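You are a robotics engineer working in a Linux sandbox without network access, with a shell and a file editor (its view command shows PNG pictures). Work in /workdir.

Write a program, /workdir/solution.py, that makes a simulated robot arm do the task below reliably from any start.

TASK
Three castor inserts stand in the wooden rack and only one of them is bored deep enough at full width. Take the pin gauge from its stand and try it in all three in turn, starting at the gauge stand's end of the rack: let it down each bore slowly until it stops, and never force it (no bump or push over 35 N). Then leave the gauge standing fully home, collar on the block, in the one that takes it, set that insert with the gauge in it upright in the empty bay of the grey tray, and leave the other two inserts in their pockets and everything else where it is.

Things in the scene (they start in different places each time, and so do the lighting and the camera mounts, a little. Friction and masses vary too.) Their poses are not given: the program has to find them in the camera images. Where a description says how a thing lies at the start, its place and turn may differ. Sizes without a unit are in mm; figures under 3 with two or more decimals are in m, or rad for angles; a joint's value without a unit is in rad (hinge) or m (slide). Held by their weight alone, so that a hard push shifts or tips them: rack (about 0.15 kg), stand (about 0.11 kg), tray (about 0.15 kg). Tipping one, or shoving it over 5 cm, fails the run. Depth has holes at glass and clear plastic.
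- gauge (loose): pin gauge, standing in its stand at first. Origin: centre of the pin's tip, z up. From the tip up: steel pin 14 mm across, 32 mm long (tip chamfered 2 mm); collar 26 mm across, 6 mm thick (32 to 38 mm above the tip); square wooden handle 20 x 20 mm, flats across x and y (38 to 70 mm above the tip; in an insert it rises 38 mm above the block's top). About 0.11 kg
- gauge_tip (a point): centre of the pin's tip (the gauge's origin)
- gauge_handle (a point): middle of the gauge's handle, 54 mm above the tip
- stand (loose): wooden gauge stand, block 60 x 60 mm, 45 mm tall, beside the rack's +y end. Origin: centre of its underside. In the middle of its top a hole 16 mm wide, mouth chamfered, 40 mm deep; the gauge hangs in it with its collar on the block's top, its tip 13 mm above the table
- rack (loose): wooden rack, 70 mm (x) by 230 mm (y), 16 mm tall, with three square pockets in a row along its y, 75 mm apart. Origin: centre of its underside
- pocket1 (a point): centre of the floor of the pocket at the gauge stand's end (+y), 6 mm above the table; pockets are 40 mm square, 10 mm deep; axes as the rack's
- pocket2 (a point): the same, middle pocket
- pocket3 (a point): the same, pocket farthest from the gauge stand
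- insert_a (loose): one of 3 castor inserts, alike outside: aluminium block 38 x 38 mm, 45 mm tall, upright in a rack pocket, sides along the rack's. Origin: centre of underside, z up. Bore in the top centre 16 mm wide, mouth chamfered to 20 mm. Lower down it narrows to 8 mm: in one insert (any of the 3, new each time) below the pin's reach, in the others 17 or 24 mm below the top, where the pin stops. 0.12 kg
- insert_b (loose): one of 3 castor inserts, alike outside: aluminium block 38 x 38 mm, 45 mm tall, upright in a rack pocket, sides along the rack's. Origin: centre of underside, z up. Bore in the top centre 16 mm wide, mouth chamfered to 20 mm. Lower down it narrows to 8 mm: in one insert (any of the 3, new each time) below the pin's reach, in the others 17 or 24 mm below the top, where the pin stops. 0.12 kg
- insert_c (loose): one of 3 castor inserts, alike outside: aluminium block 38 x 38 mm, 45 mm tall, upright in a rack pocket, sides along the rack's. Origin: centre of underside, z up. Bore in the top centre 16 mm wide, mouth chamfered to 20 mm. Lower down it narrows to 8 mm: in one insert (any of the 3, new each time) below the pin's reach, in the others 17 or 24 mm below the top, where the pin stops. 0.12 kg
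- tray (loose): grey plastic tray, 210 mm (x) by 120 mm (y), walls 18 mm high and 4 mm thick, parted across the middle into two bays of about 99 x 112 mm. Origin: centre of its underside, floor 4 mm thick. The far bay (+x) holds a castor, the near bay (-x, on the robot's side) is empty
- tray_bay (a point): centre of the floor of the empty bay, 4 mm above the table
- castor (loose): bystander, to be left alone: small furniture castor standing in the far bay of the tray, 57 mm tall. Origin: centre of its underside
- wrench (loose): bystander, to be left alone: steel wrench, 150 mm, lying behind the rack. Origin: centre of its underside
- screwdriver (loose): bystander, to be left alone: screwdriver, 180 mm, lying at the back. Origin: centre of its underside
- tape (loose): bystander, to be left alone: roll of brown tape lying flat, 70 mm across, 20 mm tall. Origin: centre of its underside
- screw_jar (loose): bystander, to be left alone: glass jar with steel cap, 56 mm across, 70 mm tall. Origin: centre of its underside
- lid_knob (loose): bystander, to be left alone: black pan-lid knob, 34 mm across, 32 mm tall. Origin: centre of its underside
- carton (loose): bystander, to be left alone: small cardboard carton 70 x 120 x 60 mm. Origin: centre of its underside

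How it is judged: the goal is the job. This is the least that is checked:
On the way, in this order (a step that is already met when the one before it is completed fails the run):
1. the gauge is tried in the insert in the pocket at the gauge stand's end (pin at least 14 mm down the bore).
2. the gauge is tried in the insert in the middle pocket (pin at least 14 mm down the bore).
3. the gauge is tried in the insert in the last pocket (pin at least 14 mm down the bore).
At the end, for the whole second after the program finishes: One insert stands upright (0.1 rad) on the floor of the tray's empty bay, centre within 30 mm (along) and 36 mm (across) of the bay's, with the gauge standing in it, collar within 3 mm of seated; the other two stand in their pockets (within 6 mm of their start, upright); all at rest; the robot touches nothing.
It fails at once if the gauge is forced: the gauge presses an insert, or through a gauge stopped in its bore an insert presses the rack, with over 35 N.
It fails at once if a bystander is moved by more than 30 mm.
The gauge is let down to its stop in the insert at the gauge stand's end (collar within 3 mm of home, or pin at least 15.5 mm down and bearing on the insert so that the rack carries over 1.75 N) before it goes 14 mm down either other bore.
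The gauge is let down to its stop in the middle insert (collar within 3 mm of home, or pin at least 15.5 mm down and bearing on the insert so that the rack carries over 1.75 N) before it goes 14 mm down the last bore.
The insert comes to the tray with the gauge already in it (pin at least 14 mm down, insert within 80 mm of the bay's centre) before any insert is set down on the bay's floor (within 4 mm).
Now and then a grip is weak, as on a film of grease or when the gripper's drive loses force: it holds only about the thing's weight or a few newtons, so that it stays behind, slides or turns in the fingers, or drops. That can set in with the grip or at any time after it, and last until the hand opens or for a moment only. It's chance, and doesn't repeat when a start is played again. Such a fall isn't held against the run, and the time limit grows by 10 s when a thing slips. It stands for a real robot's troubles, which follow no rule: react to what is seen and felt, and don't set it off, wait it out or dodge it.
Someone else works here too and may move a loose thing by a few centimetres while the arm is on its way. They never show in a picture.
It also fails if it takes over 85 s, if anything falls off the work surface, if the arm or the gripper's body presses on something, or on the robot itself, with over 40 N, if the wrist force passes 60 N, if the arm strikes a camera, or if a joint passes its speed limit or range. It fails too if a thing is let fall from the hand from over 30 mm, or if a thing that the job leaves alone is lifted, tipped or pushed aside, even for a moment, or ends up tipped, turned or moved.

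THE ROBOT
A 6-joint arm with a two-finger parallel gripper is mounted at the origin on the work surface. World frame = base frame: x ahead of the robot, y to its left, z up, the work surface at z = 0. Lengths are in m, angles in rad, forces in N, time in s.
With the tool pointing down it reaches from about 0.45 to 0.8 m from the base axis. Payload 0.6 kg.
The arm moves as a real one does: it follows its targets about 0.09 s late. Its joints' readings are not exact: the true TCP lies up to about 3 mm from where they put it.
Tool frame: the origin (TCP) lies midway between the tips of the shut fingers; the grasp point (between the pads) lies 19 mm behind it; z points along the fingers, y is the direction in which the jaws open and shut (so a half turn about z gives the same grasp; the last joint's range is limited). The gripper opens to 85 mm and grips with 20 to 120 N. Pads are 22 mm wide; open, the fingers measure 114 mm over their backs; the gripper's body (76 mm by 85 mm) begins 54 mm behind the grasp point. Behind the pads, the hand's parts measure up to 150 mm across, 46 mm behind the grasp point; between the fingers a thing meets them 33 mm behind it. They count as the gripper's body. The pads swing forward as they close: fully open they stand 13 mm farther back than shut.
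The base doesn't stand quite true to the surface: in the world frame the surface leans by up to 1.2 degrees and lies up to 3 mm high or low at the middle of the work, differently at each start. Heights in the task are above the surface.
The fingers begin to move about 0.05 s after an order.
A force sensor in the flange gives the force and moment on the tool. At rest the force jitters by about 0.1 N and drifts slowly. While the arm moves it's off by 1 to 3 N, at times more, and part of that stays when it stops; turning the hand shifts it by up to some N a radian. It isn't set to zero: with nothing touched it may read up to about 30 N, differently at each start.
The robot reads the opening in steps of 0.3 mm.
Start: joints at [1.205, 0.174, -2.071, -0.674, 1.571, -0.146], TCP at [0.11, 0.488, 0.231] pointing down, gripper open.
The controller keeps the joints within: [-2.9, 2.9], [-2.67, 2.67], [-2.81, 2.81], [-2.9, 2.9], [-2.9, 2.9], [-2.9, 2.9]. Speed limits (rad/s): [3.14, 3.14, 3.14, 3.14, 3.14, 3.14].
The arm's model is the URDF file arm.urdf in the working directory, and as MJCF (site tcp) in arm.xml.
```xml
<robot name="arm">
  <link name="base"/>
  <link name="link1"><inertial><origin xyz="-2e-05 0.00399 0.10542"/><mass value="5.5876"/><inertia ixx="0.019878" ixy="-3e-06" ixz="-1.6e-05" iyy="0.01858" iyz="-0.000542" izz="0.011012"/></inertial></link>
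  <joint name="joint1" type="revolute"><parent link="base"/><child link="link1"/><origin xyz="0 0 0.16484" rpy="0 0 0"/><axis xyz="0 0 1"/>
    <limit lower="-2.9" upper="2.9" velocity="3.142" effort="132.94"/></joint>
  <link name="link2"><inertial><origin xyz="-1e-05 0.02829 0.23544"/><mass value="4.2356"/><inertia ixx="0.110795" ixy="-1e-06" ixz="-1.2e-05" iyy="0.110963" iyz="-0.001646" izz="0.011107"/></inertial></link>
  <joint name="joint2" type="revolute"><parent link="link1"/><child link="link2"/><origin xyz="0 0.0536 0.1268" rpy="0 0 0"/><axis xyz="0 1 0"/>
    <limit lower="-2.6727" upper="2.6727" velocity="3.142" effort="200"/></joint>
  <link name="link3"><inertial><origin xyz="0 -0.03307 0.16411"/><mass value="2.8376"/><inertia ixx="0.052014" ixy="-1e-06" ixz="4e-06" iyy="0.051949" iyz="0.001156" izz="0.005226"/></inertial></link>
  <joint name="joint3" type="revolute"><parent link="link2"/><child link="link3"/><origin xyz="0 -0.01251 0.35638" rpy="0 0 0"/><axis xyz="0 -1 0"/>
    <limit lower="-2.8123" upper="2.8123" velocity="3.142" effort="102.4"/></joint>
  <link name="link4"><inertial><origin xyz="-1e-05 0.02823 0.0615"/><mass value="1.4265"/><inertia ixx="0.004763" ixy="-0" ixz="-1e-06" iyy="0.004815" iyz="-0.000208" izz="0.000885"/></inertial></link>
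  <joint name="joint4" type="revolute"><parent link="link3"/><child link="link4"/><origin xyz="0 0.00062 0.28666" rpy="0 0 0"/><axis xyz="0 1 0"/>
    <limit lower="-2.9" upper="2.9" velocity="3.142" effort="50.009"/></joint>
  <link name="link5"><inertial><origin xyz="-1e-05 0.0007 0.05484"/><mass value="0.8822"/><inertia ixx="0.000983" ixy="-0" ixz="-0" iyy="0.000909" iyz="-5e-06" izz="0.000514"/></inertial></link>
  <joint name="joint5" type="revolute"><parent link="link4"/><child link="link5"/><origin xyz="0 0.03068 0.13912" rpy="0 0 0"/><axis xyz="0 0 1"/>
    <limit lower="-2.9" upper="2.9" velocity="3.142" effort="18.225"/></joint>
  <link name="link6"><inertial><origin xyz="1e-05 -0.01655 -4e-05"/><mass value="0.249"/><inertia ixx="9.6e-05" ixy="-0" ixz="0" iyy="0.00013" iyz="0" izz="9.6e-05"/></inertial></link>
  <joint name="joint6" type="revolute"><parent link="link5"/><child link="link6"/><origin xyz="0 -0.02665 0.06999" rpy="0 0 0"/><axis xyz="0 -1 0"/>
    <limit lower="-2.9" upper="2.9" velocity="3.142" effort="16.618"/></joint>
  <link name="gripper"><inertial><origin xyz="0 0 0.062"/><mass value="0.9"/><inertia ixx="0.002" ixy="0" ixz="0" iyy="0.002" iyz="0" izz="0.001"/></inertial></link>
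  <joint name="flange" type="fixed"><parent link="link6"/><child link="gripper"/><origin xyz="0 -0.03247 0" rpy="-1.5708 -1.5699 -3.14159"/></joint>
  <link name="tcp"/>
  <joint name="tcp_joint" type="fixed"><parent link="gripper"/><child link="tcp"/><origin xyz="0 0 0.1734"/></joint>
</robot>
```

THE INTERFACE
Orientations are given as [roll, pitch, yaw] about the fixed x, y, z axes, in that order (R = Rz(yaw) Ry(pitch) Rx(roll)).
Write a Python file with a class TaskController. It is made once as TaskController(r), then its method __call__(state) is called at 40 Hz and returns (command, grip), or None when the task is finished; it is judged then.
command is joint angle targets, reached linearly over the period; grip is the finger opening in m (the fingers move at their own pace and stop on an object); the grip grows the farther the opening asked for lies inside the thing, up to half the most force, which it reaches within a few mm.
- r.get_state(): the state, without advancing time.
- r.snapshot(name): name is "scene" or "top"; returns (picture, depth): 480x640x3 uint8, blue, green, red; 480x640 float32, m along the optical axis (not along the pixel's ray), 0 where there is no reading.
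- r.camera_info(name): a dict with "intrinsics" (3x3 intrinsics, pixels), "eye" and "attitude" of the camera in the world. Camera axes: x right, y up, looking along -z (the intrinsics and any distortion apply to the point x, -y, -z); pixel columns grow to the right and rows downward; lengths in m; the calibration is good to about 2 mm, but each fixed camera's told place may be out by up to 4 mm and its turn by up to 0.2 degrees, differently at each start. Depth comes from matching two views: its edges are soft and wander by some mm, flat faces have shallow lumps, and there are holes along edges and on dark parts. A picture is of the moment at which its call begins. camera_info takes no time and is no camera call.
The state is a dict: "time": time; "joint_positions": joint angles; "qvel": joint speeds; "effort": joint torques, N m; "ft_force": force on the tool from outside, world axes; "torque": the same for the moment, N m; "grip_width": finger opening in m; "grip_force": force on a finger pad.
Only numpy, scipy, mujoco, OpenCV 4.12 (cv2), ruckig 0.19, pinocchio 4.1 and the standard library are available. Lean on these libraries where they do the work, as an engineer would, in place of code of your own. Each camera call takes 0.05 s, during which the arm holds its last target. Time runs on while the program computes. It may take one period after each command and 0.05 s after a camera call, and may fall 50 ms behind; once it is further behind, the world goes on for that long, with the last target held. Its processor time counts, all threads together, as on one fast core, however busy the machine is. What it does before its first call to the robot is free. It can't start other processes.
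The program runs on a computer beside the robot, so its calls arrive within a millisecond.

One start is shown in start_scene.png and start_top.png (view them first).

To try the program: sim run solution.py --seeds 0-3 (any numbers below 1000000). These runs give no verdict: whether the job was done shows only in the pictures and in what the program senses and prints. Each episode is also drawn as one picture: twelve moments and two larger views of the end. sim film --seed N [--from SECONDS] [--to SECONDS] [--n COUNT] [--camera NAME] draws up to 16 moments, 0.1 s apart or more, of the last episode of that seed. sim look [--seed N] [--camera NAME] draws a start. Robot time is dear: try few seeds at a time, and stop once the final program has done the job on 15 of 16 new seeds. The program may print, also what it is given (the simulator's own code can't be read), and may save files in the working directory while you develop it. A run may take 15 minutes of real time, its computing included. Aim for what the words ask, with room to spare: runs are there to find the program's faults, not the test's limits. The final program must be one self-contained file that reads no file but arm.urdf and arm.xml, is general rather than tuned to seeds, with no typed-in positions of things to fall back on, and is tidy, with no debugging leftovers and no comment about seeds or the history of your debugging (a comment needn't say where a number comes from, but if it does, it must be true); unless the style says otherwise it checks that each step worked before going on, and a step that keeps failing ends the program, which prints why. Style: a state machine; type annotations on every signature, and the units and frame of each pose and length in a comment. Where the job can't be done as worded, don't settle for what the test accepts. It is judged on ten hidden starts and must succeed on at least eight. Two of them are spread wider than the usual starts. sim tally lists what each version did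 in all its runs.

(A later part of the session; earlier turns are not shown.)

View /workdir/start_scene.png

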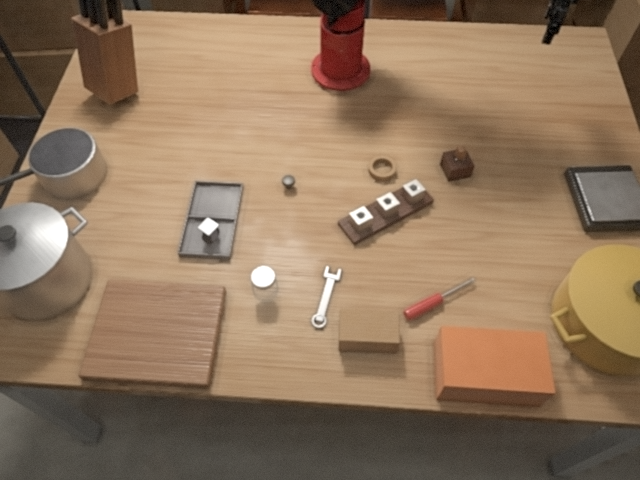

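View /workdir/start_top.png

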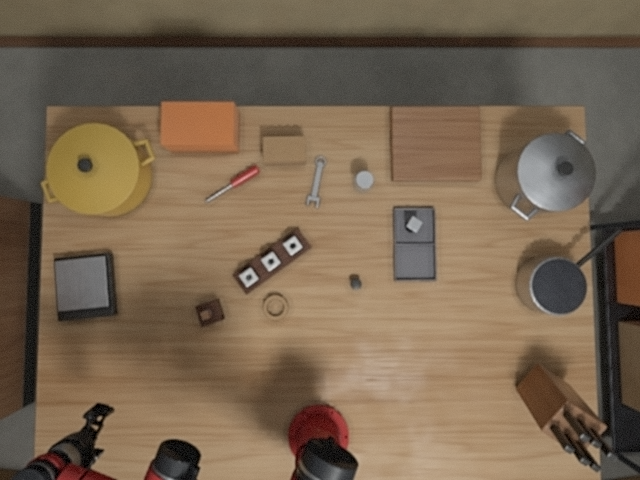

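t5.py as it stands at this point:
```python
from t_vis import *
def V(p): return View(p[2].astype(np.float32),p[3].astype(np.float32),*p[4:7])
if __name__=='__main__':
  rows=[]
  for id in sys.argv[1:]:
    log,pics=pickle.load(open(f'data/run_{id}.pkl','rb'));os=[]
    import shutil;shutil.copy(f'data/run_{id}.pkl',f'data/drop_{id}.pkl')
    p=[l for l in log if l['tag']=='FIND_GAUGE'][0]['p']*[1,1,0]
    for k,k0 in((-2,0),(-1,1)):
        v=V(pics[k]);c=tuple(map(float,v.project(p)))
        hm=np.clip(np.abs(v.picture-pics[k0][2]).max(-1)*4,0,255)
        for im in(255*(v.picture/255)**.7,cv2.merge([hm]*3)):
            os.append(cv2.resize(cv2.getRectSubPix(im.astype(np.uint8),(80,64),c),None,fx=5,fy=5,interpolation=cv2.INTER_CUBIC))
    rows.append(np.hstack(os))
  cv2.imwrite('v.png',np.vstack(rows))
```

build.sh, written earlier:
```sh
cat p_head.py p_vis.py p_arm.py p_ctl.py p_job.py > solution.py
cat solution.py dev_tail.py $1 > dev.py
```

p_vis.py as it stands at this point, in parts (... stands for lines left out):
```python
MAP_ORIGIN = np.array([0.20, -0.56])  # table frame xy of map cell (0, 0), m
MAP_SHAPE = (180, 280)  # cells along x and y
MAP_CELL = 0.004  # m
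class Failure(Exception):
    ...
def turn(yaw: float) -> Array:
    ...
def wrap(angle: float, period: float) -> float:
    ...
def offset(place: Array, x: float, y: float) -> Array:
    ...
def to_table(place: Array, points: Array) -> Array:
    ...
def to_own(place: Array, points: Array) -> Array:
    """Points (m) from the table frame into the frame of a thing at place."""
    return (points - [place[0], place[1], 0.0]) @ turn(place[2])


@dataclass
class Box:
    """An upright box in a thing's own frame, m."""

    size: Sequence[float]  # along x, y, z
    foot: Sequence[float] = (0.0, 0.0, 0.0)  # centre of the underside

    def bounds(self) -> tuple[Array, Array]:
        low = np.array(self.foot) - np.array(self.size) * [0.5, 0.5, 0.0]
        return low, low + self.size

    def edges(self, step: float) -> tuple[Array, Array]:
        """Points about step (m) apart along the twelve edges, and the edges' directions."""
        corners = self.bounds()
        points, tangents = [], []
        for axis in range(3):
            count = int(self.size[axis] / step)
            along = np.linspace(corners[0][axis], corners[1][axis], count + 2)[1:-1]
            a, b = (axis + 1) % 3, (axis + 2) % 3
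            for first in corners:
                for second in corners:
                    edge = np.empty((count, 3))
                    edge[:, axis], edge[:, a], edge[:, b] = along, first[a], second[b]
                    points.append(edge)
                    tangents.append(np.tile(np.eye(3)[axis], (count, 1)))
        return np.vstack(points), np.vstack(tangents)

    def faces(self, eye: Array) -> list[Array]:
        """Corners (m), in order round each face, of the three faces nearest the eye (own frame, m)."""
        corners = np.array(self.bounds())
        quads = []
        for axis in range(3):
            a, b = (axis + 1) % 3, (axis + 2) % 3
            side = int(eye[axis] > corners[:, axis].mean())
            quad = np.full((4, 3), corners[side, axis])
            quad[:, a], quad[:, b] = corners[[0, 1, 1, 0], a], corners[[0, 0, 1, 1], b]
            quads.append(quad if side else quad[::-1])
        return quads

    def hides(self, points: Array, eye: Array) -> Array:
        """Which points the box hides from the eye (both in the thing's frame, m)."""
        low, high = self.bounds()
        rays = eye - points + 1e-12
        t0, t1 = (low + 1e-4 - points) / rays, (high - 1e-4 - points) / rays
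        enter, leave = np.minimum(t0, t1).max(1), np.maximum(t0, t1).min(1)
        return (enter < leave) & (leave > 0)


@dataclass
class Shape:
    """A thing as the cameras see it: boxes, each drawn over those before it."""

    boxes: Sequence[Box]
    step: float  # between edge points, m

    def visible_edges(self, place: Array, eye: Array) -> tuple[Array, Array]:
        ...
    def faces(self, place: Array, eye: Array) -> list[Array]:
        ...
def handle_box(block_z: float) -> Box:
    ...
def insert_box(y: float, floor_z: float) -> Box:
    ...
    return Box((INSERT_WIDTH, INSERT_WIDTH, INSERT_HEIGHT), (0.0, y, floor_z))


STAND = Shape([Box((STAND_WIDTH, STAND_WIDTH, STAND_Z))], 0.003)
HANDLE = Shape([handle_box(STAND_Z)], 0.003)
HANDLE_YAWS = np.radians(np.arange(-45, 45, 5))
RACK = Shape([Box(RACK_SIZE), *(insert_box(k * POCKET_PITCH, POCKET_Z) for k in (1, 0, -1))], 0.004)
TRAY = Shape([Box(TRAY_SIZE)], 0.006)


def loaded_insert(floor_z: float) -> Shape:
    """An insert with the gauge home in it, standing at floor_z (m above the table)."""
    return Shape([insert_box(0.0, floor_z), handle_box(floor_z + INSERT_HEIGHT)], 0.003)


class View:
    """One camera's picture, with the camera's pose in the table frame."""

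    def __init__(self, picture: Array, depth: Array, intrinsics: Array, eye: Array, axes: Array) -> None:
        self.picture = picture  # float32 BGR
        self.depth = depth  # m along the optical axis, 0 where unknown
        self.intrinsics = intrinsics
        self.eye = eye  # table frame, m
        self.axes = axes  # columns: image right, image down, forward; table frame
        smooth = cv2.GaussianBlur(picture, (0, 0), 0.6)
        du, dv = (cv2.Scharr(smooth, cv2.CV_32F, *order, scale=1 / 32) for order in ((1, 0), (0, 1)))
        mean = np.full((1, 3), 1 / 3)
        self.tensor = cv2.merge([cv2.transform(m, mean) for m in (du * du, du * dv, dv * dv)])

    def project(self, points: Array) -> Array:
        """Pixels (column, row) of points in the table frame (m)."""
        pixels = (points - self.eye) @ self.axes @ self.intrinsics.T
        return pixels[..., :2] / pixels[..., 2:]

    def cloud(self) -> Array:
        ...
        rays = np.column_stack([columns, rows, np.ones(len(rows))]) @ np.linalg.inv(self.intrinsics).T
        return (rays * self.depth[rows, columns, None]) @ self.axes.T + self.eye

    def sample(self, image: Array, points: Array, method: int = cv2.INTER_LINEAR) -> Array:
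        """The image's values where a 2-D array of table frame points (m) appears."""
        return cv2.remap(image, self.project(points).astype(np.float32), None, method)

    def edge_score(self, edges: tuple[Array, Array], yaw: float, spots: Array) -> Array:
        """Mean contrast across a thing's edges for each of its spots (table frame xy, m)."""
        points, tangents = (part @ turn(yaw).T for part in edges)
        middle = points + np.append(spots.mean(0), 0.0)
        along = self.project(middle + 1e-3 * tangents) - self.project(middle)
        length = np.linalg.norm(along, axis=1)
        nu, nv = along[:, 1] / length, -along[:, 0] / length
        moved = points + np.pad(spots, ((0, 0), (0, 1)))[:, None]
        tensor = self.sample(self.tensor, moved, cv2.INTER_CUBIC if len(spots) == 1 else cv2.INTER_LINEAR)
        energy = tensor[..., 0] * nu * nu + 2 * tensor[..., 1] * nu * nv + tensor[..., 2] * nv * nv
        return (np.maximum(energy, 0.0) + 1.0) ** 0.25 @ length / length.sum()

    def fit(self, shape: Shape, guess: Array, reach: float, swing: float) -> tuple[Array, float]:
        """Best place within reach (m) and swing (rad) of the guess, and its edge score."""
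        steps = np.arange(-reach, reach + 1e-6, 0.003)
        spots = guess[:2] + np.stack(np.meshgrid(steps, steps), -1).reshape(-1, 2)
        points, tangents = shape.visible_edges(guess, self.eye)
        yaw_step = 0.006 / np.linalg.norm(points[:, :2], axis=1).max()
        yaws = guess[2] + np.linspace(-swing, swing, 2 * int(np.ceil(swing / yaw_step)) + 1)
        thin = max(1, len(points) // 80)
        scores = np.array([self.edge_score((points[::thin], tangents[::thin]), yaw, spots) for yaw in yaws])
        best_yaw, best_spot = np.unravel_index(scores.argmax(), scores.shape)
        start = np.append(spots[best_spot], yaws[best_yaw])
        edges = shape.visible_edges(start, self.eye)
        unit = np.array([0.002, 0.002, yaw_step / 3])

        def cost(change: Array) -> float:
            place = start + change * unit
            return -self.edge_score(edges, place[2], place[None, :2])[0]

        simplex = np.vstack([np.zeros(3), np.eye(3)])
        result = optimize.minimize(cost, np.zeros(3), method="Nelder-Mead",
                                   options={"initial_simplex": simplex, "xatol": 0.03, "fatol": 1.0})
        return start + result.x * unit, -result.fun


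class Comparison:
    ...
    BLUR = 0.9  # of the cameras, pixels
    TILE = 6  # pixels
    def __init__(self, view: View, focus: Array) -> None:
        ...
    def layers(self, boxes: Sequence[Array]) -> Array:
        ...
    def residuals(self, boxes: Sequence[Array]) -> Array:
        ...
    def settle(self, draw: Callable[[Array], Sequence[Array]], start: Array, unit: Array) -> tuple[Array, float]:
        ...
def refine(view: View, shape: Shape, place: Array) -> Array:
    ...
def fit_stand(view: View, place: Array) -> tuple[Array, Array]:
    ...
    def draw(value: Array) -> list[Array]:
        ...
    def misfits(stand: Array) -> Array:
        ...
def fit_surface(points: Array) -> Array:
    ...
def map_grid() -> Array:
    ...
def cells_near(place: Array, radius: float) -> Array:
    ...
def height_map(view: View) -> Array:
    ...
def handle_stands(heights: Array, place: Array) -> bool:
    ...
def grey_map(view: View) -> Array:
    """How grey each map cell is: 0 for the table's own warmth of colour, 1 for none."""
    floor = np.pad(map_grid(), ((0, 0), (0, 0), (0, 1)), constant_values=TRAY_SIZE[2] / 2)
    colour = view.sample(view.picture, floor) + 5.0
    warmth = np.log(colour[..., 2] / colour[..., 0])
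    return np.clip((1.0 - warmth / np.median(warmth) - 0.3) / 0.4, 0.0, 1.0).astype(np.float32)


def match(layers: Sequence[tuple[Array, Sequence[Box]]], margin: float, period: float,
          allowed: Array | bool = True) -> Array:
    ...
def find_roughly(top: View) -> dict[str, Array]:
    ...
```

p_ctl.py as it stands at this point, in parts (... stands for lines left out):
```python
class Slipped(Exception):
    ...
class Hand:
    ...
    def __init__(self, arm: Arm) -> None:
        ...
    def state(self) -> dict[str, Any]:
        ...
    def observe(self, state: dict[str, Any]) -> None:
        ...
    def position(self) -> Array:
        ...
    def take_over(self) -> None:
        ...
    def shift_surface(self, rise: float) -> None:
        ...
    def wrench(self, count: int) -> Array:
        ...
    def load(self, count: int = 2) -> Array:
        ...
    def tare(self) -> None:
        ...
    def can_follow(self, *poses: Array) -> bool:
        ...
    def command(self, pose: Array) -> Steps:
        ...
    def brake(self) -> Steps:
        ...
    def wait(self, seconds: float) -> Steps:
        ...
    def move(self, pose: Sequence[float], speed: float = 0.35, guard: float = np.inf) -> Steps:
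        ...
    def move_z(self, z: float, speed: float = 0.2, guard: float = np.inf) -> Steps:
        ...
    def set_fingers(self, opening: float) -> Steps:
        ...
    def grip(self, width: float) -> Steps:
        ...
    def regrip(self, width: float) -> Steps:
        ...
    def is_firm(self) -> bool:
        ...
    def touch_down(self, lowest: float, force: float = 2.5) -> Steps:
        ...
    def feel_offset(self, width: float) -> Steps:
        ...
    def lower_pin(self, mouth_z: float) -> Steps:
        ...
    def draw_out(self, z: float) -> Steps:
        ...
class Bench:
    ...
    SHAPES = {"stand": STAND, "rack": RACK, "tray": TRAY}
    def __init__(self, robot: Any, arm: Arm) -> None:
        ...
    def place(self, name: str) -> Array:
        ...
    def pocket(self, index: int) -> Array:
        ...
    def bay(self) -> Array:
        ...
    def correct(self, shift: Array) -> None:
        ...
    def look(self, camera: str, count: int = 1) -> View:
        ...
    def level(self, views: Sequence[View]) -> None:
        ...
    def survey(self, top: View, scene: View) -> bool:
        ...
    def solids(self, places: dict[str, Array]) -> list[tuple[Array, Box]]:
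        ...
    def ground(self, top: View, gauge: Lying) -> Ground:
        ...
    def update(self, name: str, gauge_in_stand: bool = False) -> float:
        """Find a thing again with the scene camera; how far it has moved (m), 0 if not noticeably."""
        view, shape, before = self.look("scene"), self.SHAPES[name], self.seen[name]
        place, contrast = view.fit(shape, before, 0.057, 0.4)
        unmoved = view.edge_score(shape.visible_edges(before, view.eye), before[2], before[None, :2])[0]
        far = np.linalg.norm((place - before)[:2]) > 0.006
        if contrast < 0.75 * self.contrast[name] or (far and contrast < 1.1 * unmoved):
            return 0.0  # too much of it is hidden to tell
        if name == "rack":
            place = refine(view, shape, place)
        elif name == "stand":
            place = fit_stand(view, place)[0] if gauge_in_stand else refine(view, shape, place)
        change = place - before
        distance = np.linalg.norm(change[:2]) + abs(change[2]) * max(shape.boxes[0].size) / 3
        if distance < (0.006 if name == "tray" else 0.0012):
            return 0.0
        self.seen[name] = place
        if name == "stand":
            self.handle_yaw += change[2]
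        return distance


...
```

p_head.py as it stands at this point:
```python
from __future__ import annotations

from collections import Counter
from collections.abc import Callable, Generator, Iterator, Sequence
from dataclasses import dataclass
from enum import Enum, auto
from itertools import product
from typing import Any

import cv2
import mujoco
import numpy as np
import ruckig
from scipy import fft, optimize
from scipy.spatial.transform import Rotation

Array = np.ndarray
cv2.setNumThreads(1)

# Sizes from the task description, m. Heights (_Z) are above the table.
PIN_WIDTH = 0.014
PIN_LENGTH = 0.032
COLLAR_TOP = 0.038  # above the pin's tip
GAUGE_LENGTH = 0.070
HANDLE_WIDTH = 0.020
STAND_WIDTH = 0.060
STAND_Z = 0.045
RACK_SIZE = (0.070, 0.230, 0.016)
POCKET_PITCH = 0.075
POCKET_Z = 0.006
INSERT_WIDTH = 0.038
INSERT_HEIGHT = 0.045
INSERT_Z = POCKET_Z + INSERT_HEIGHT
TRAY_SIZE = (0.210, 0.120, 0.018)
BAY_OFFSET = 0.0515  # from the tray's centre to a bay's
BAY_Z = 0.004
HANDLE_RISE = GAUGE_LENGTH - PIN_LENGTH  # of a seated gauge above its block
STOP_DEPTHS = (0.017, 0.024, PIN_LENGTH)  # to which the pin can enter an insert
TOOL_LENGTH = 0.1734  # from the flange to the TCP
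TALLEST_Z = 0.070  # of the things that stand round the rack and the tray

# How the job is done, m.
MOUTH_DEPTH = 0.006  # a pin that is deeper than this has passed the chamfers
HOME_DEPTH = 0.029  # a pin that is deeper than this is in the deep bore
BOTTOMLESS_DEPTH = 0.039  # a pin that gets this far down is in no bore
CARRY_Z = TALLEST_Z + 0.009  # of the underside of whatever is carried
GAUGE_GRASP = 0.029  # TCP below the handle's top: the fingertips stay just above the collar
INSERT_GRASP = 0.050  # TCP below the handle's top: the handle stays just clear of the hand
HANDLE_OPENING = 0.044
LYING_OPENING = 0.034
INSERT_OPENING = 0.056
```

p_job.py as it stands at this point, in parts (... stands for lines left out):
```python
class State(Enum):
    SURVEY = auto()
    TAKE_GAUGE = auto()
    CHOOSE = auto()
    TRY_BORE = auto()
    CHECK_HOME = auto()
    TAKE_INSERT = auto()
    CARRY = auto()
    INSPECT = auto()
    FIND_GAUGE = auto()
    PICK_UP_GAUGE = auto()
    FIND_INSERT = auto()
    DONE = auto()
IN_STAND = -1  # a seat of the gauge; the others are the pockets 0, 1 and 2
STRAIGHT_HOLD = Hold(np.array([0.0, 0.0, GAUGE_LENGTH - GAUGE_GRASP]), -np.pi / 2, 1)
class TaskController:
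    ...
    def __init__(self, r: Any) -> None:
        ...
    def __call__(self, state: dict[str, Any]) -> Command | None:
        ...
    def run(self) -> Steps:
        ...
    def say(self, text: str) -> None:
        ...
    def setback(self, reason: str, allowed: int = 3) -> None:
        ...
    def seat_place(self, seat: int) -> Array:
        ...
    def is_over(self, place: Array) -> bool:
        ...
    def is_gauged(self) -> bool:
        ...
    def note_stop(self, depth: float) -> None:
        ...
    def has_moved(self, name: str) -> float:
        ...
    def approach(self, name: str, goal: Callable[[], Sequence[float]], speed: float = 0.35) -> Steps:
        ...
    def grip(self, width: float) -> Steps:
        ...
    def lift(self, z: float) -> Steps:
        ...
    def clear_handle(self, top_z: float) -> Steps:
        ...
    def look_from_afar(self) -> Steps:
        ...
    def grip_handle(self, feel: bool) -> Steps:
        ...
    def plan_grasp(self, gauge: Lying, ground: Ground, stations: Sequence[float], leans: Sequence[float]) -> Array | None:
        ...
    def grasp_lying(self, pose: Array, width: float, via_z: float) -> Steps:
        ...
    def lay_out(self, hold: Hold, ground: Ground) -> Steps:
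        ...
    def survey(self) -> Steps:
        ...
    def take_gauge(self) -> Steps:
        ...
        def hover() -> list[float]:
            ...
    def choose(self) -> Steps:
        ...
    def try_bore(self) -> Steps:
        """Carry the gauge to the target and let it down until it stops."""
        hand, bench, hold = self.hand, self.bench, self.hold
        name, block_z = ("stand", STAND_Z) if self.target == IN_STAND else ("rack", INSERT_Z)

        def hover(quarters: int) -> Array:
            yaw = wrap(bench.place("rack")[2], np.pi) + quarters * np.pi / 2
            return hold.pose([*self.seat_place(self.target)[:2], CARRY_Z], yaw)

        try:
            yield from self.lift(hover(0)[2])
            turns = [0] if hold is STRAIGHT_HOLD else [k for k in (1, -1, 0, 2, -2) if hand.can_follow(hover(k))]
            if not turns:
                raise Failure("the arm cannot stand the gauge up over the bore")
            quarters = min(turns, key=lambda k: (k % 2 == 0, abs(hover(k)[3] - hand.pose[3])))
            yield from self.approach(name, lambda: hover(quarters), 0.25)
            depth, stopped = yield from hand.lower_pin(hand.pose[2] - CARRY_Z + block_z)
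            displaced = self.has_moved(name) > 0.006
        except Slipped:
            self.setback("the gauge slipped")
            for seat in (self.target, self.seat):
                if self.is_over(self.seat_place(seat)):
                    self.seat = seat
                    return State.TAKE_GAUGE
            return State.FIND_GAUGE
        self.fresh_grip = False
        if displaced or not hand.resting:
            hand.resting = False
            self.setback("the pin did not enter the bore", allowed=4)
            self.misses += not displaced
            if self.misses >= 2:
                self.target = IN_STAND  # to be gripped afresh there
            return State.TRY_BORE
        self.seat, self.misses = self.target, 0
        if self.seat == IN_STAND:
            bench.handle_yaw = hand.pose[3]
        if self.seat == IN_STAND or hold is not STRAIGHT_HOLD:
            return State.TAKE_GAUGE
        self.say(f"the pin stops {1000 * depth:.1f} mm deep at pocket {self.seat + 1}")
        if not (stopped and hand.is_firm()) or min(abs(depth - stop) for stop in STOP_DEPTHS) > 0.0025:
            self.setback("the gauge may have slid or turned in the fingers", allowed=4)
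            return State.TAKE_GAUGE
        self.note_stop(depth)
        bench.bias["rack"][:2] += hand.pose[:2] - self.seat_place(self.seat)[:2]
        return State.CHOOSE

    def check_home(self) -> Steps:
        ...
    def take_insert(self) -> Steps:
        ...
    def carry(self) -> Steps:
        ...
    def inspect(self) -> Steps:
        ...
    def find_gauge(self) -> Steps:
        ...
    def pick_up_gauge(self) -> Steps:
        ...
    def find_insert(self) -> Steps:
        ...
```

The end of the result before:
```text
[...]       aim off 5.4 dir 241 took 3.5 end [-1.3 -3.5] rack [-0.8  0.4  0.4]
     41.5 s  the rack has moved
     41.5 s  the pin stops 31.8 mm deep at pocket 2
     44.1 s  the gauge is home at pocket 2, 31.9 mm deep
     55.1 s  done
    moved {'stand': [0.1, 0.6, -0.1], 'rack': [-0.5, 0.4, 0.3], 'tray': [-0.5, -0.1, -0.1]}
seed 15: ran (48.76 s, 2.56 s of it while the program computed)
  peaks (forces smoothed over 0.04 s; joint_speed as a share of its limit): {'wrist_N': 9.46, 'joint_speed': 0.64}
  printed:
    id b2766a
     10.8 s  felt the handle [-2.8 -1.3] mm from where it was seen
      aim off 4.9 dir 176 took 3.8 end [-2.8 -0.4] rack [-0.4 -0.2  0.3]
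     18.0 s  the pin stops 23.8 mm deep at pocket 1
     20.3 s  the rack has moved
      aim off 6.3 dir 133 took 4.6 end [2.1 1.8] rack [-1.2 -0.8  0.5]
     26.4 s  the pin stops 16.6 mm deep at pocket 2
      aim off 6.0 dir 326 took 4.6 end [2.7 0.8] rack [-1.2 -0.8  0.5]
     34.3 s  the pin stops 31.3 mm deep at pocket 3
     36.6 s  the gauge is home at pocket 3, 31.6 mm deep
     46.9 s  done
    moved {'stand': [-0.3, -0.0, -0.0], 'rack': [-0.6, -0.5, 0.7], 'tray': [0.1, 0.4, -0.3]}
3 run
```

```bash
cd /workdir; cat > t7.py <<'E'
from t5 import *
np.set_printoptions(suppress=True,precision=1,linewidth=220)
W=.004
T2=Shape([Box((.21,W,.018),(0,y,0)) for y in(-.058,.058)]+[Box((W,.112,.018),(x,0,0)) for x in(-.103,0,.103)],.006)
for f in sorted(glob.glob('data/run_*.pkl')):
    try: log,pics=pickle.load(open(f,'rb'))
    except Exception: continue
    t0=pics[2][9]['tray'];P=[p for p in pics[2:] if p[1]=='scene'];P=P[:1]+P[-4:]
    s=f[9:15]
    for sh in(TRAY,T2):
        r=[V(p).fit(sh,t0,.057,.4) for p in P]
        s+=' | '+' '.join(f'{np.linalg.norm((a-r[0][0])[:2])*1e3:4.1f}({c/r[0][1]:.2f})' for a,c in r[1:])+f' d0 {np.linalg.norm((r[0][0]-t0)[:2])*1e3:4.1f}'
    print(s)
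E
OMP_NUM_THREADS=1 python t7.py
```

```text
07f65d |  1.8(0.98)  1.6(0.98)  1.1(0.90)  1.5(0.90) d0  0.2 |  1.4(0.95)  1.8(0.96)  0.2(0.88)  1.6(0.89) d0  3.9
353e0f |  0.1(0.99)  0.1(0.95)  0.1(0.93)  0.1(0.97) d0  0.1 |  0.2(1.00)  0.3(0.95)  0.2(0.94)  0.4(0.96) d0  1.7
4c0b80 | 15.2(0.91)  0.4(0.95)  0.7(0.95)  5.4(0.98) d0  0.1 | 11.1(0.91)  0.2(0.94) 10.1(0.93) 10.8(0.98) d0  0.4
65f434 |  0.2(1.04) 13.6(0.94) 13.7(0.91)  0.2(0.96) d0  0.1 |  0.2(1.01)  0.3(0.94)  0.4(0.92)  0.4(0.94) d0 13.9
76fa3b |  0.2(0.93)  0.1(0.98)  0.1(0.94)  0.2(0.94) d0  0.0 |  1.3(0.95)  1.2(0.98)  0.1(0.95)  2.0(0.92) d0  0.9
7e8d8c |  0.2(1.03)  1.0(0.90)  0.8(0.89)  0.3(0.99) d0  0.0 |  0.2(1.03)  0.7(0.89)  0.6(0.86)  0.6(0.97) d0  0.7
807ace |  0.0(1.00)  0.2(0.96)  0.7(0.98)  0.3(1.00) d0  0.1 |  0.1(1.01)  0.1(0.94)  0.0(0.96)  0.0(0.98) d0  0.7
911965 |  0.0(1.01)  0.0(1.01)  0.1(1.01)  0.2(0.86) d0  0.0 |  0.1(1.01)  0.1(1.01)  0.1(1.01)  0.4(0.88) d0  1.0
a29b1a |  0.9(1.00)  0.3(0.93)  0.4(0.92)  0.5(0.96) d0  0.5 |  0.7(0.97)  0.9(0.92)  1.0(0.92)  0.5(0.93) d0  1.3
b2766a |  0.3(1.02)  0.2(0.96)  0.8(0.98)  0.3(0.99) d0  0.0 |  0.2(1.03)  0.5(0.94)  0.8(0.97)  0.7(0.99) d0  1.0
b7d326 |  0.1(1.03)  2.0(0.91)  1.7(0.90)  0.5(1.00) d0  0.1 |  0.1(1.03)  0.8(0.92)  0.7(0.89)  0.3(0.98) d0  1.3
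c58efd | 34.8(0.83) 36.4(0.73) 36.9(0.77)  0.3(0.89) d0  0.0 |  1.3(0.81) 36.8(0.70)  1.3(0.81)  0.9(0.85) d0  1.8
ca55df | 15.8(0.94) 12.0(0.94) 11.8(0.97)  0.1(0.95) d0  0.2 |  1.0(0.95)  0.8(0.96)  1.6(0.97)  0.6(0.93) d0 10.9
f61ef7 |  1.0(0.98)  9.3(0.95)  1.5(0.96)  1.0(0.98) d0  0.2 |  7.1(1.02)  6.9(1.00)  6.9(1.01)  6.6(0.97) d0  0.8
fdd528 |  3.8(0.94)  0.4(0.92)  2.6(0.92)  0.5(0.97) d0  0.5 |  8.1(0.94)  0.5(0.93)  1.4(0.93)  0.2(0.95) d0  1.5
```

```bash
cd /workdir; python - <<'E'
def rep(s,a,b):
    assert a in s,a
    return s.replace(a,b)
s=open('p_vis.py').read()
a=s.index('        smooth = cv2.GaussianBlur(picture');b=s.index('    def project')
s=s[:a]+'''
    @cached_property
    def warmth(self) -> Array:
        """Log of red over blue: zero on grey things, and much the same in light and shadow."""
        return np.log((self.picture[..., 2] + 5.0) / (self.picture[..., 0] + 5.0))

    @cached_property
    def colour_edges(self) -> Array:
        return structure_tensor(self.picture, 0.6)

    @cached_property
    def hue_edges(self) -> Array:
        return structure_tensor(200.0 * self.warmth, 1.0)

'''+s[b:]
s=rep(s,'class View:','''def structure_tensor(image: Array, blur: float) -> Array:
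    """Products (uu, uv, vv) of an image's slopes after a blur (pixels), averaged over its channels."""
    smooth = cv2.GaussianBlur(image, (0, 0), blur)
    du, dv = (cv2.Scharr(smooth, cv2.CV_32F, *order, scale=1 / 32) for order in ((1, 0), (0, 1)))
    channels = np.atleast_3d(image).shape[2]
    return cv2.merge([cv2.transform(m, np.full((1, channels), 1 / channels)) for m in (du * du, du * dv, dv * dv)])


class View:''')
s=rep(s,"    step: float  # between edge points, m\n","    step: float  # between edge points, m\n    by_hue: bool = False  # whether only changes of hue count as its edges\n")
s=rep(s,"TRAY = Shape([Box(TRAY_SIZE)], 0.006)","TRAY = Shape([Box(TRAY_SIZE)], 0.006, by_hue=True)")
s=rep(s,"def edge_score(self, edges: tuple[Array, Array], yaw","def edge_score(self, shape: Shape, edges: tuple[Array, Array], yaw")
s=rep(s,"tensor = self.sample(self.tensor, moved,","image = self.hue_edges if shape.by_hue else self.colour_edges\n        tensor = self.sample(image, moved,")
s=rep(s,"self.edge_score((points[::thin], tangents[::thin]), yaw, spots)","self.edge_score(shape, (points[::thin], tangents[::thin]), yaw, spots)")
s=rep(s,"self.edge_score(edges,","self.edge_score(shape, edges,")
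s=rep(s,'''    colour = view.sample(view.picture, floor) + 5.0
    warmth = np.log(colour[..., 2] / colour[..., 0])
''','''    warmth = view.sample(view.warmth, floor)
''')
open('p_vis.py','w').write(s)
s=open('p_ctl.py').read()
s=rep(s,"view.edge_score(shape.visible_edges","view.edge_score(shape, shape.visible_edges")
s=rep(s,'0.006 if name == "tray"','0.008 if name == "tray"')
open('p_ctl.py','w').write(s)
s=open('p_head.py').read();s=rep(s,"from itertools","from functools import cached_property\nfrom itertools");open('p_head.py','w').write(s)
s=open('p_job.py').read()
s=rep(s,'bench.bias["rack"][:2] += hand.pose[:2] - self.seat_place(self.seat)[:2]','bench.bias["rack"][:2] += 0.6 * (hand.pose[:2] - self.seat_place(self.seat)[:2])  # the bore has play')
open('p_job.py','w').write(s)
E
sed -i 's/for sh in(TRAY,T2)/for sh in(TRAY,)/' t7.py; OMP_NUM_THREADS=1 python t7.py;  OMP_NUM_THREADS=1 python t_vis.py | sed 's/.*rack/rack/'
```

```text
07f65d |  0.9(1.00)  0.7(1.00)  0.2(0.97)  0.2(0.96) d0  8.9
353e0f |  0.2(1.00)  0.4(0.98)  0.8(0.96)  0.4(0.99) d0  4.5
4c0b80 |  2.1(1.00)  0.4(0.97)  0.5(0.99)  0.4(0.99) d0 11.0
65f434 |  0.2(1.01)  0.6(0.96)  1.2(1.00)  0.9(0.99) d0 18.2
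76fa3b |  0.1(1.01)  0.1(1.01)  0.1(1.01)  0.2(0.98) d0  5.6
7e8d8c |  0.1(1.00)  0.1(0.96)  1.6(1.00)  0.9(0.99) d0  7.5
807ace |  0.1(1.00)  1.7(0.96)  1.6(0.95)  0.5(0.97) d0  3.8
911965 |  0.2(1.00)  0.1(1.01)  0.1(1.00)  0.7(0.98) d0  9.3
a29b1a |  1.7(0.98)  0.9(0.98)  1.2(0.98)  0.5(0.97) d0  6.6
b2766a |  0.3(1.02)  1.8(0.96)  2.4(0.99)  0.2(0.99) d0  4.1
b7d326 |  0.7(1.00)  1.6(0.95)  2.8(0.99)  1.1(1.00) d0  6.7
c58efd | 46.6(0.99) 33.1(1.06) 40.4(0.99)  1.0(0.96) d0  9.7
ca55df |  1.8(1.03)  0.8(1.03)  1.6(1.06)  0.4(0.98) d0 12.2
f61ef7 |  7.6(0.91)  7.6(0.89)  7.7(0.91)  0.4(0.94) d0  5.1
fdd528 |  9.6(0.99)  0.6(0.96) 10.5(0.99)  9.1(0.99) d0 11.4
rack r[ 2.  0. -2.] d[ 5.4 -4.8 -0.1] 5.0 4.2 tray r[-1.  1.  3.] d[-0.  -4.4  0.5] 3.8 3.3
rack r[-1. -1. -5.] d[-0.5  3.3 -0.1] 4.5 3.7 tray r[-1. -2. -4.] d[2.7 2.6 0.3] 3.7 3.1
rack r[3. 0. 1.] d[-11.6  -0.8   0.1] 5.1 3.8 tray r[-2. -1.  1.] d[-14.8  -1.1   0.2] 3.7 3.1
rack r[-1.  2. -1.] d[-6.1  2.4  0.1] 4.9 4.5 tray r[-2. -0. -2.] d[-8.5  3.5  0.3] 3.7 3.4
rack r[2. 1. 4.] d[ 2.5  2.5 -0. ] 4.7 4.3 tray r[ 1.  1. -3.] d[ 8.5  4.8 -0.1] 3.7 3.2
rack r[-1.  2.  3.] d[ 2.3 -1.7 -0.1] 4.9 4.8 tray r[-2. -1.  2.] d[-0.4 -0.4  0.3] 3.8 3.2
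rack r[ 2.  1. -1.] d[-3.4 -1.   0.8] 4.7 4.1 tray r[1. 0. 6.] d[-9.3 -0.3  0.1] 3.7 2.8
rack r[ 2. -4.  4.] d[ 0.2  3.9 -0.4] 4.3 3.9 tray r[ 2.  3. -1.] d[-2.4  3.9  0.4] 3.8 2.9
rack r[ 1.  2. -2.] d[ 4.9 -0.1 -0.2] 4.9 3.9 tray r[ 1.  2. -2.] d[-0.3  0.3 -0. ] 4.0 2.7
rack r[ 1. -1.  5.] d[ 2.8  2.  -0. ] 4.0 4.5 tray r[-1. -0. -3.] d[-1.8  2.5 -0.5] 3.2 3.0
rack r[1. 1. 1.] d[-4.4  3.4  0.1] 4.5 4.3 tray r[0. 1. 2.] d[-11.2   6.3   0.1] 3.8 3.2
rack r[ 0.  3. -4.] d[ 1.  -1.1  0.3] 4.9 4.5 tray r[-0. -2. -1.] d[ 4.3 -2.7 -0. ] 3.4 3.2
```

```bash
cd /workdir; cat > t8.py <<'E'
from t5 import *
rows=[]
for id in('c58efd','fdd528','f61ef7','65f434'):
    log,pics=pickle.load(open(f'data/run_{id}.pkl','rb'))
    t0=pics[2][9]['tray'];P=[p for p in pics[2:] if p[1]=='scene'];r=[]
    for p in(P[0],P[-3]):
        v=V(p);a,_=v.fit(TRAY,t0,.057,.4);r.append(cv2.resize(draw(v,TRAY,a),(300,300)))
        c=v.project(np.array([*t0[:2],0]));r.append(cv2.cvtColor(cv2.resize(np.clip(cv2.getRectSubPix(v.warmth,(121,121),tuple(map(float,c)))*400+40,0,255).astype(np.uint8),(300,300)),cv2.COLOR_GRAY2BGR))
    rows.append(np.hstack(r))
cv2.imwrite('v.png',np.vstack(rows))
E
python t8.py
```

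View /workdir/v.png

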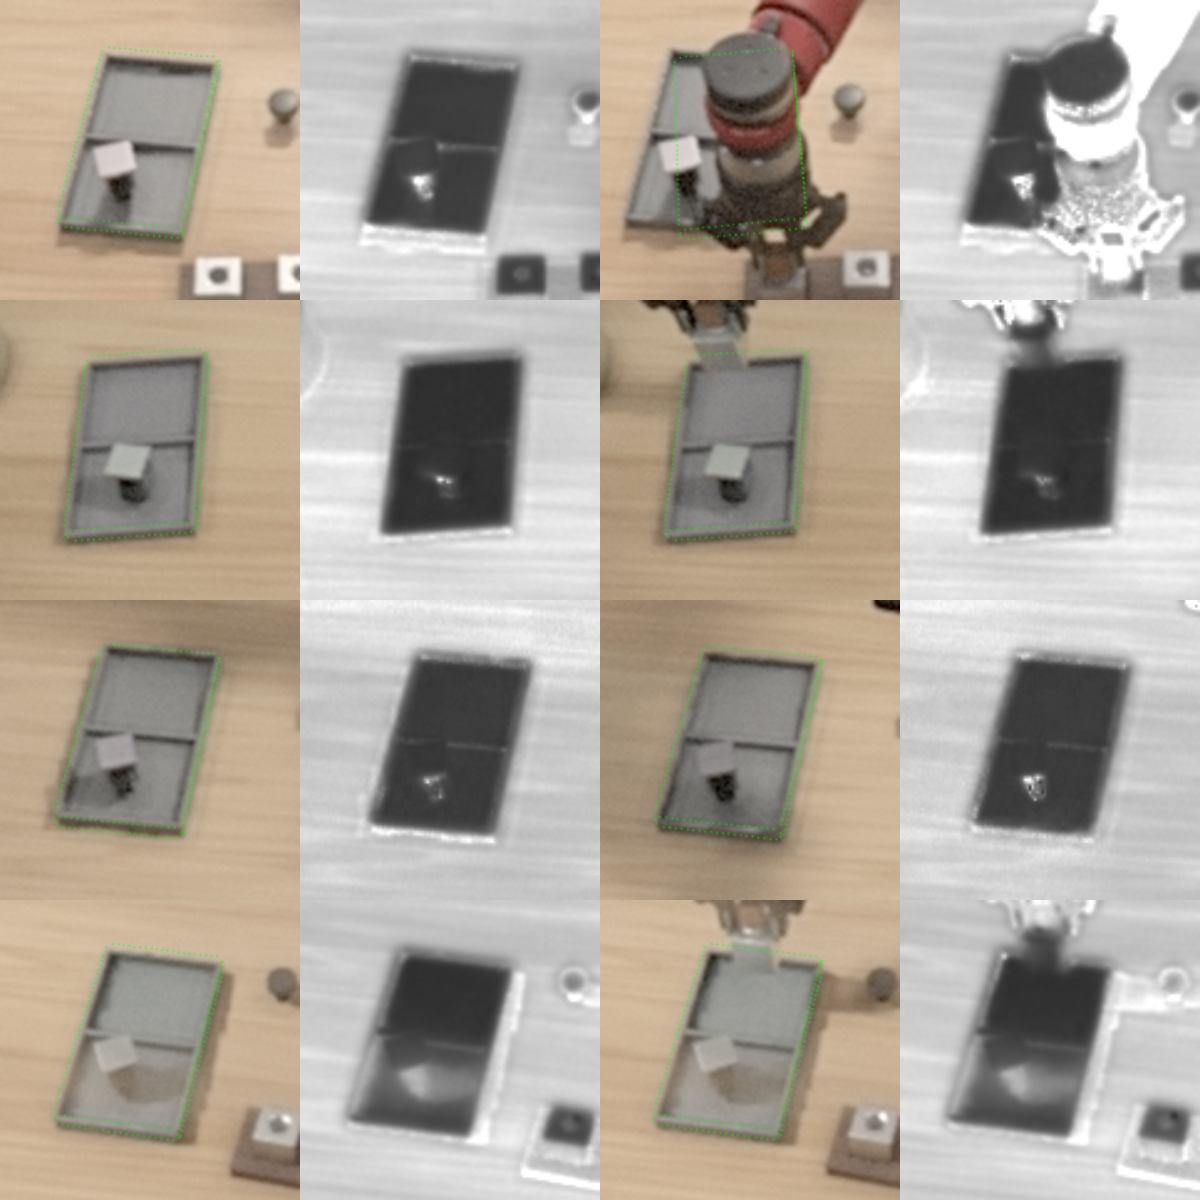

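```bash
cd /workdir; sed -i 's/^TRAY = Shape.*/TRAY = Shape([Box((*TRAY_SIZE[:2], 0.001), (0.0, 0.0, TRAY_SIZE[2] - 0.001))], 0.006, by_hue=True)  # its rim/' p_vis.py;  OMP_NUM_THREADS=1 python t7.py;  OMP_NUM_THREADS=1 python t_vis.py | sed 's/.*rack/rack/'
```

```text
07f65d |  0.3(1.00)  0.3(0.99)  0.4(0.96)  0.4(0.96) d0  3.3
353e0f |  0.2(1.00)  0.2(0.98)  0.5(0.97)  0.4(0.99) d0  3.3
4c0b80 |  0.6(1.06)  0.3(0.98)  0.4(1.00)  0.6(1.00) d0 10.9
65f434 |  0.3(1.01)  0.5(0.96)  0.3(0.96)  0.1(0.99) d0 15.6
76fa3b |  0.1(1.02)  0.1(1.01)  0.2(1.01)  0.2(0.98) d0  6.4
7e8d8c |  0.1(1.00)  0.1(0.94)  0.9(0.97)  0.6(0.99) d0  1.2
807ace |  0.1(1.00)  0.8(0.96)  0.5(0.95)  0.5(0.97) d0  2.0
911965 |  0.2(1.01)  0.1(1.01)  0.1(1.01)  0.2(0.98) d0  1.7
a29b1a |  0.3(0.99)  0.4(1.01)  0.4(1.00)  0.4(1.00) d0  1.2
b2766a |  0.2(1.03)  1.1(0.96)  1.2(0.99)  0.3(1.00) d0  2.5
b7d326 |  0.2(1.00)  0.5(0.97)  1.1(0.97)  0.3(1.00) d0  1.9
c58efd |  4.7(1.02) 31.4(0.97)  7.6(0.96)  1.3(0.98) d0  3.7
ca55df |  0.8(1.08)  0.3(1.05)  0.6(1.11)  0.5(0.99) d0 12.0
f61ef7 |  0.4(0.93)  0.2(0.90)  0.4(0.92)  0.3(0.94) d0  6.5
fdd528 |  0.4(0.98)  0.2(0.97)  0.7(0.98)  0.1(0.99) d0  9.8
rack r[ 2.  0. -2.] d[ 5.4 -4.8 -0.1] 5.0 4.2 tray r[-1.  2.  3.] d[ 7.  -3.9 -0.1] 4.0 3.9
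rack r[-1. -1. -5.] d[-0.5  3.3 -0.1] 4.5 3.7 tray r[-1. -2. -4.] d[2.6 3.8 0. ] 3.7 3.4
rack r[3. 0. 1.] d[-11.6  -0.8   0.1] 5.1 3.8 tray r[-2. -0.  1.] d[-6.6 -0.2  0.3] 3.8 3.3
rack r[-1.  2. -1.] d[-6.1  2.4  0.1] 4.9 4.5 tray r[-0.  1. -2.] d[-4.8  3.8  0.3] 3.7 3.8
rack r[2. 1. 4.] d[ 2.5  2.5 -0. ] 4.7 4.3 tray r[-0.  3. -3.] d[ 9.4  4.6 -0.2] 3.7 3.6
rack r[-1.  2.  3.] d[ 2.3 -1.7 -0.1] 4.9 4.8 tray r[-2.  1.  2.] d[5.1 0.7 0.1] 3.9 3.9
rack r[ 2.  1. -1.] d[-3.4 -1.   0.8] 4.7 4.1 tray r[2. 2. 6.] d[0.5 0.4 0.4] 3.8 3.3
rack r[ 2. -4.  4.] d[ 0.2  3.9 -0.4] 4.3 3.9 tray r[ 2.  4. -1.] d[ 2.7  4.6 -0.1] 3.9 3.3
rack r[ 1.  2. -2.] d[ 4.9 -0.1 -0.2] 4.9 3.9 tray r[ 1.  4. -2.] d[5.2 0.8 0.1] 4.1 3.0
rack r[ 1. -1.  5.] d[ 2.8  2.  -0. ] 4.0 4.5 tray r[-1.  1. -3.] d[ 5.5  2.7 -0.3] 3.3 3.4
rack r[1. 1. 1.] d[-4.4  3.4  0.1] 4.5 4.3 tray r[-0.  2.  2.] d[-3.6  6.7 -0.2] 3.8 3.8
rack r[ 0.  3. -4.] d[ 1.  -1.1  0.3] 4.9 4.5 tray r[-2. -1. -1.] d[ 6.7 -2.4 -0. ] 3.5 3.6
```

```bash
cd /workdir; cat > inj_ins.py <<'E'
def hook(s):
    s.mode=int(s.id,16)%2; s.done=set(); print('mode',s.mode)
def inject(s,st,c):
    h=s.hand;b=s.bench
    if 'mv' not in s.done and b.first_views:
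        s.done.add('mv')
        b.seen['stand']+=[.02,-.025,.15]; b.seen['rack']+=[-.02,.03,.1] if s.mode else [.035,0,-.15]; b.seen['tray']+=[.03,.02,.1]
    if s.mode and 'hi' not in s.done and s.tag=='TRY_BORE':
        s.done.add('hi')
    if s.tag=='CARRY' and not hasattr(s,'t0'):
        a,e=s.insert[:2],b.bay()[:2]
        if (np.linalg.norm(h.pose[:2]-a)>0.65*np.linalg.norm(e-a)) if not s.mode else h.pose[2]>.07: s.t0=st['time'];print('INJECT',s.t0)
    if hasattr(s,'t0') and st['time']<s.t0+.15: return c[0],.042
    return c
_tg=Base.grip_handle
def gh(s,feel):
    if s.mode and 'g' not in s.done:
        s.done.add('g'); yield from s.hand.move_z(s.hand.pose[2]+.008)
    return (yield from _tg(s,feel))
Base.grip_handle=gh
E
sh build.sh inj_ins.py; sim run dev.py --seeds 16-19
```

```text
seed 16: ran (49.77 s, 4.17 s of it while the program computed)
  peaks (forces smoothed over 0.04 s; joint_speed as a share of its limit): {'wrist_N': 7.73, 'joint_speed': 0.64}
  printed:
    id d94987
    mode 1
      3.2 s  the stand has moved
     12.0 s  felt the handle [-2.1 -0.2] mm from where it was seen
     14.4 s  the rack has moved
     18.3 s  the pin stops 16.5 mm deep at pocket 1
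     22.8 s  the pin stops 9.6 mm deep at pocket 2
     22.8 s  the gauge may have slid or turned in the fingers
     26.3 s  the gauge stands 17.8 mm deep at pocket 2
     36.6 s  the pin stops 32.6 mm deep at pocket 3
     37.9 s  the rack has moved
     39.6 s  the gauge is home at pocket 3, 32.7 mm deep
    INJECT 43.4
     43.6 s  the grip has gone weak
     43.7 s  the insert slipped
     43.7 s  FIND_INSERT
     47.0 s  the rack has moved
     47.0 s  the tray has moved
     47.0 s  giving up in FIND_INSERT: the insert is not standing with the gauge in it
    moved {'stand': [-20.7, 25.0, -8.5], 'rack': [20.2, -32.6, -5.7], 'tray': [-27.2, -18.0, -5.3]}
seed 17: ran (65.33 s, 4.71 s of it while the program computed)
  peaks (forces smoothed over 0.04 s; joint_speed as a share of its limit): {'wrist_N': 9.16, 'joint_speed': 0.64}
  printed:
    id 723000
    mode 0
      3.0 s  the stand has moved
     11.7 s  felt the handle [-3.3 -0.3] mm from where it was seen
     14.4 s  the rack has moved
     18.4 s  the pin stops 17.3 mm deep at pocket 1
     20.6 s  the rack has moved
     25.2 s  the pin stops 32.2 mm deep at pocket 2
     27.5 s  the rack has moved
     31.5 s  the pin stops 24.4 mm deep at pocket 3
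     33.7 s  the rack has moved
     38.5 s  the pin stops 32.2 mm deep at pocket 2
     41.0 s  the gauge is home at pocket 2, 32.3 mm deep
    INJECT 46.5083
     46.9 s  the insert slipped
     46.9 s  FIND_INSERT
     50.0 s  the stand has moved
     50.0 s  the tray has moved
     63.3 s  done
    moved {'stand': [-21.2, 25.0, -8.0], 'rack': [-37.8, 0.3, 8.2], 'tray': [-28.7, -19.9, -5.5]}
seed 18: ran (62.67 s, 3.89 s of it while the program computed)
  peaks (forces smoothed over 0.04 s; joint_speed as a share of its limit): {'wrist_N': 7.94, 'joint_speed': 0.64}
  printed:
    id 43e26c
    mode 0
      3.0 s  the stand has moved
     11.6 s  felt the handle [-5.1 -1. ] mm from where it was seen
     14.2 s  the rack has moved
     19.0 s  the pin stops 31.9 mm deep at pocket 1
     24.6 s  the pin stops 24.0 mm deep at pocket 2
     29.6 s  the pin stops 16.9 mm deep at pocket 3
     32.0 s  the rack has moved
     36.5 s  the pin stops 31.9 mm deep at pocket 1
     38.9 s  the gauge is home at pocket 1, 32.0 mm deep
    INJECT 44.3167
     44.7 s  the insert slipped
     44.7 s  FIND_INSERT
     47.7 s  the tray has moved
     60.8 s  done
    moved {'stand': [-20.4, 25.1, -9.1], 'rack': [-36.6, -0.3, 8.0], 'tray': [-27.2, -17.4, -5.6]}
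seed 19: ran (71.39 s, 4.39 s of it while the program computed)
  peaks (forces smoothed over 0.04 s; joint_speed as a share of its limit): {'wrist_N': 21.78, 'joint_speed': 0.64}
  printed:
    id bbdef9
    mode 1
      3.2 s  the stand has moved
     12.3 s  felt the handle [-0.9 -2.4] mm from where it was seen
     14.5 s  the rack has moved
     18.3 s  the pin stops 15.4 mm deep at pocket 1
     22.6 s  the pin stops 8.2 mm deep at pocket 2
     22.6 s  the gauge may have slid or turned in the fingers
     26.1 s  the gauge stands 17.1 mm deep at pocket 2
     36.4 s  the pin stops 31.7 mm deep at pocket 3
     38.8 s  the gauge is home at pocket 3, 31.6 mm deep
    INJECT 42.5917
     42.8 s  the grip has gone weak
     42.9 s  the insert slipped
     42.9 s  FIND_INSERT
     46.1 s  the tray has moved
     52.3 s  no firm grip on the insert
     52.3 s  FIND_INSERT
     55.6 s  the rack has moved
     69.3 s  done
    moved {'stand': [-21.4, 24.4, -8.3], 'rack': [22.4, -43.1, 0.3], 'tray': [-28.2, -18.5, -5.2]}
seed 16 drawn, picture: /workdir/pics/film_39_16.png
seed 17 drawn, picture: /workdir/pics/film_39_17.png
seed 18 drawn, picture: /workdir/pics/film_39_18.png
seed 19 drawn, picture: /workdir/pics/film_39_19.png
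4 run
```

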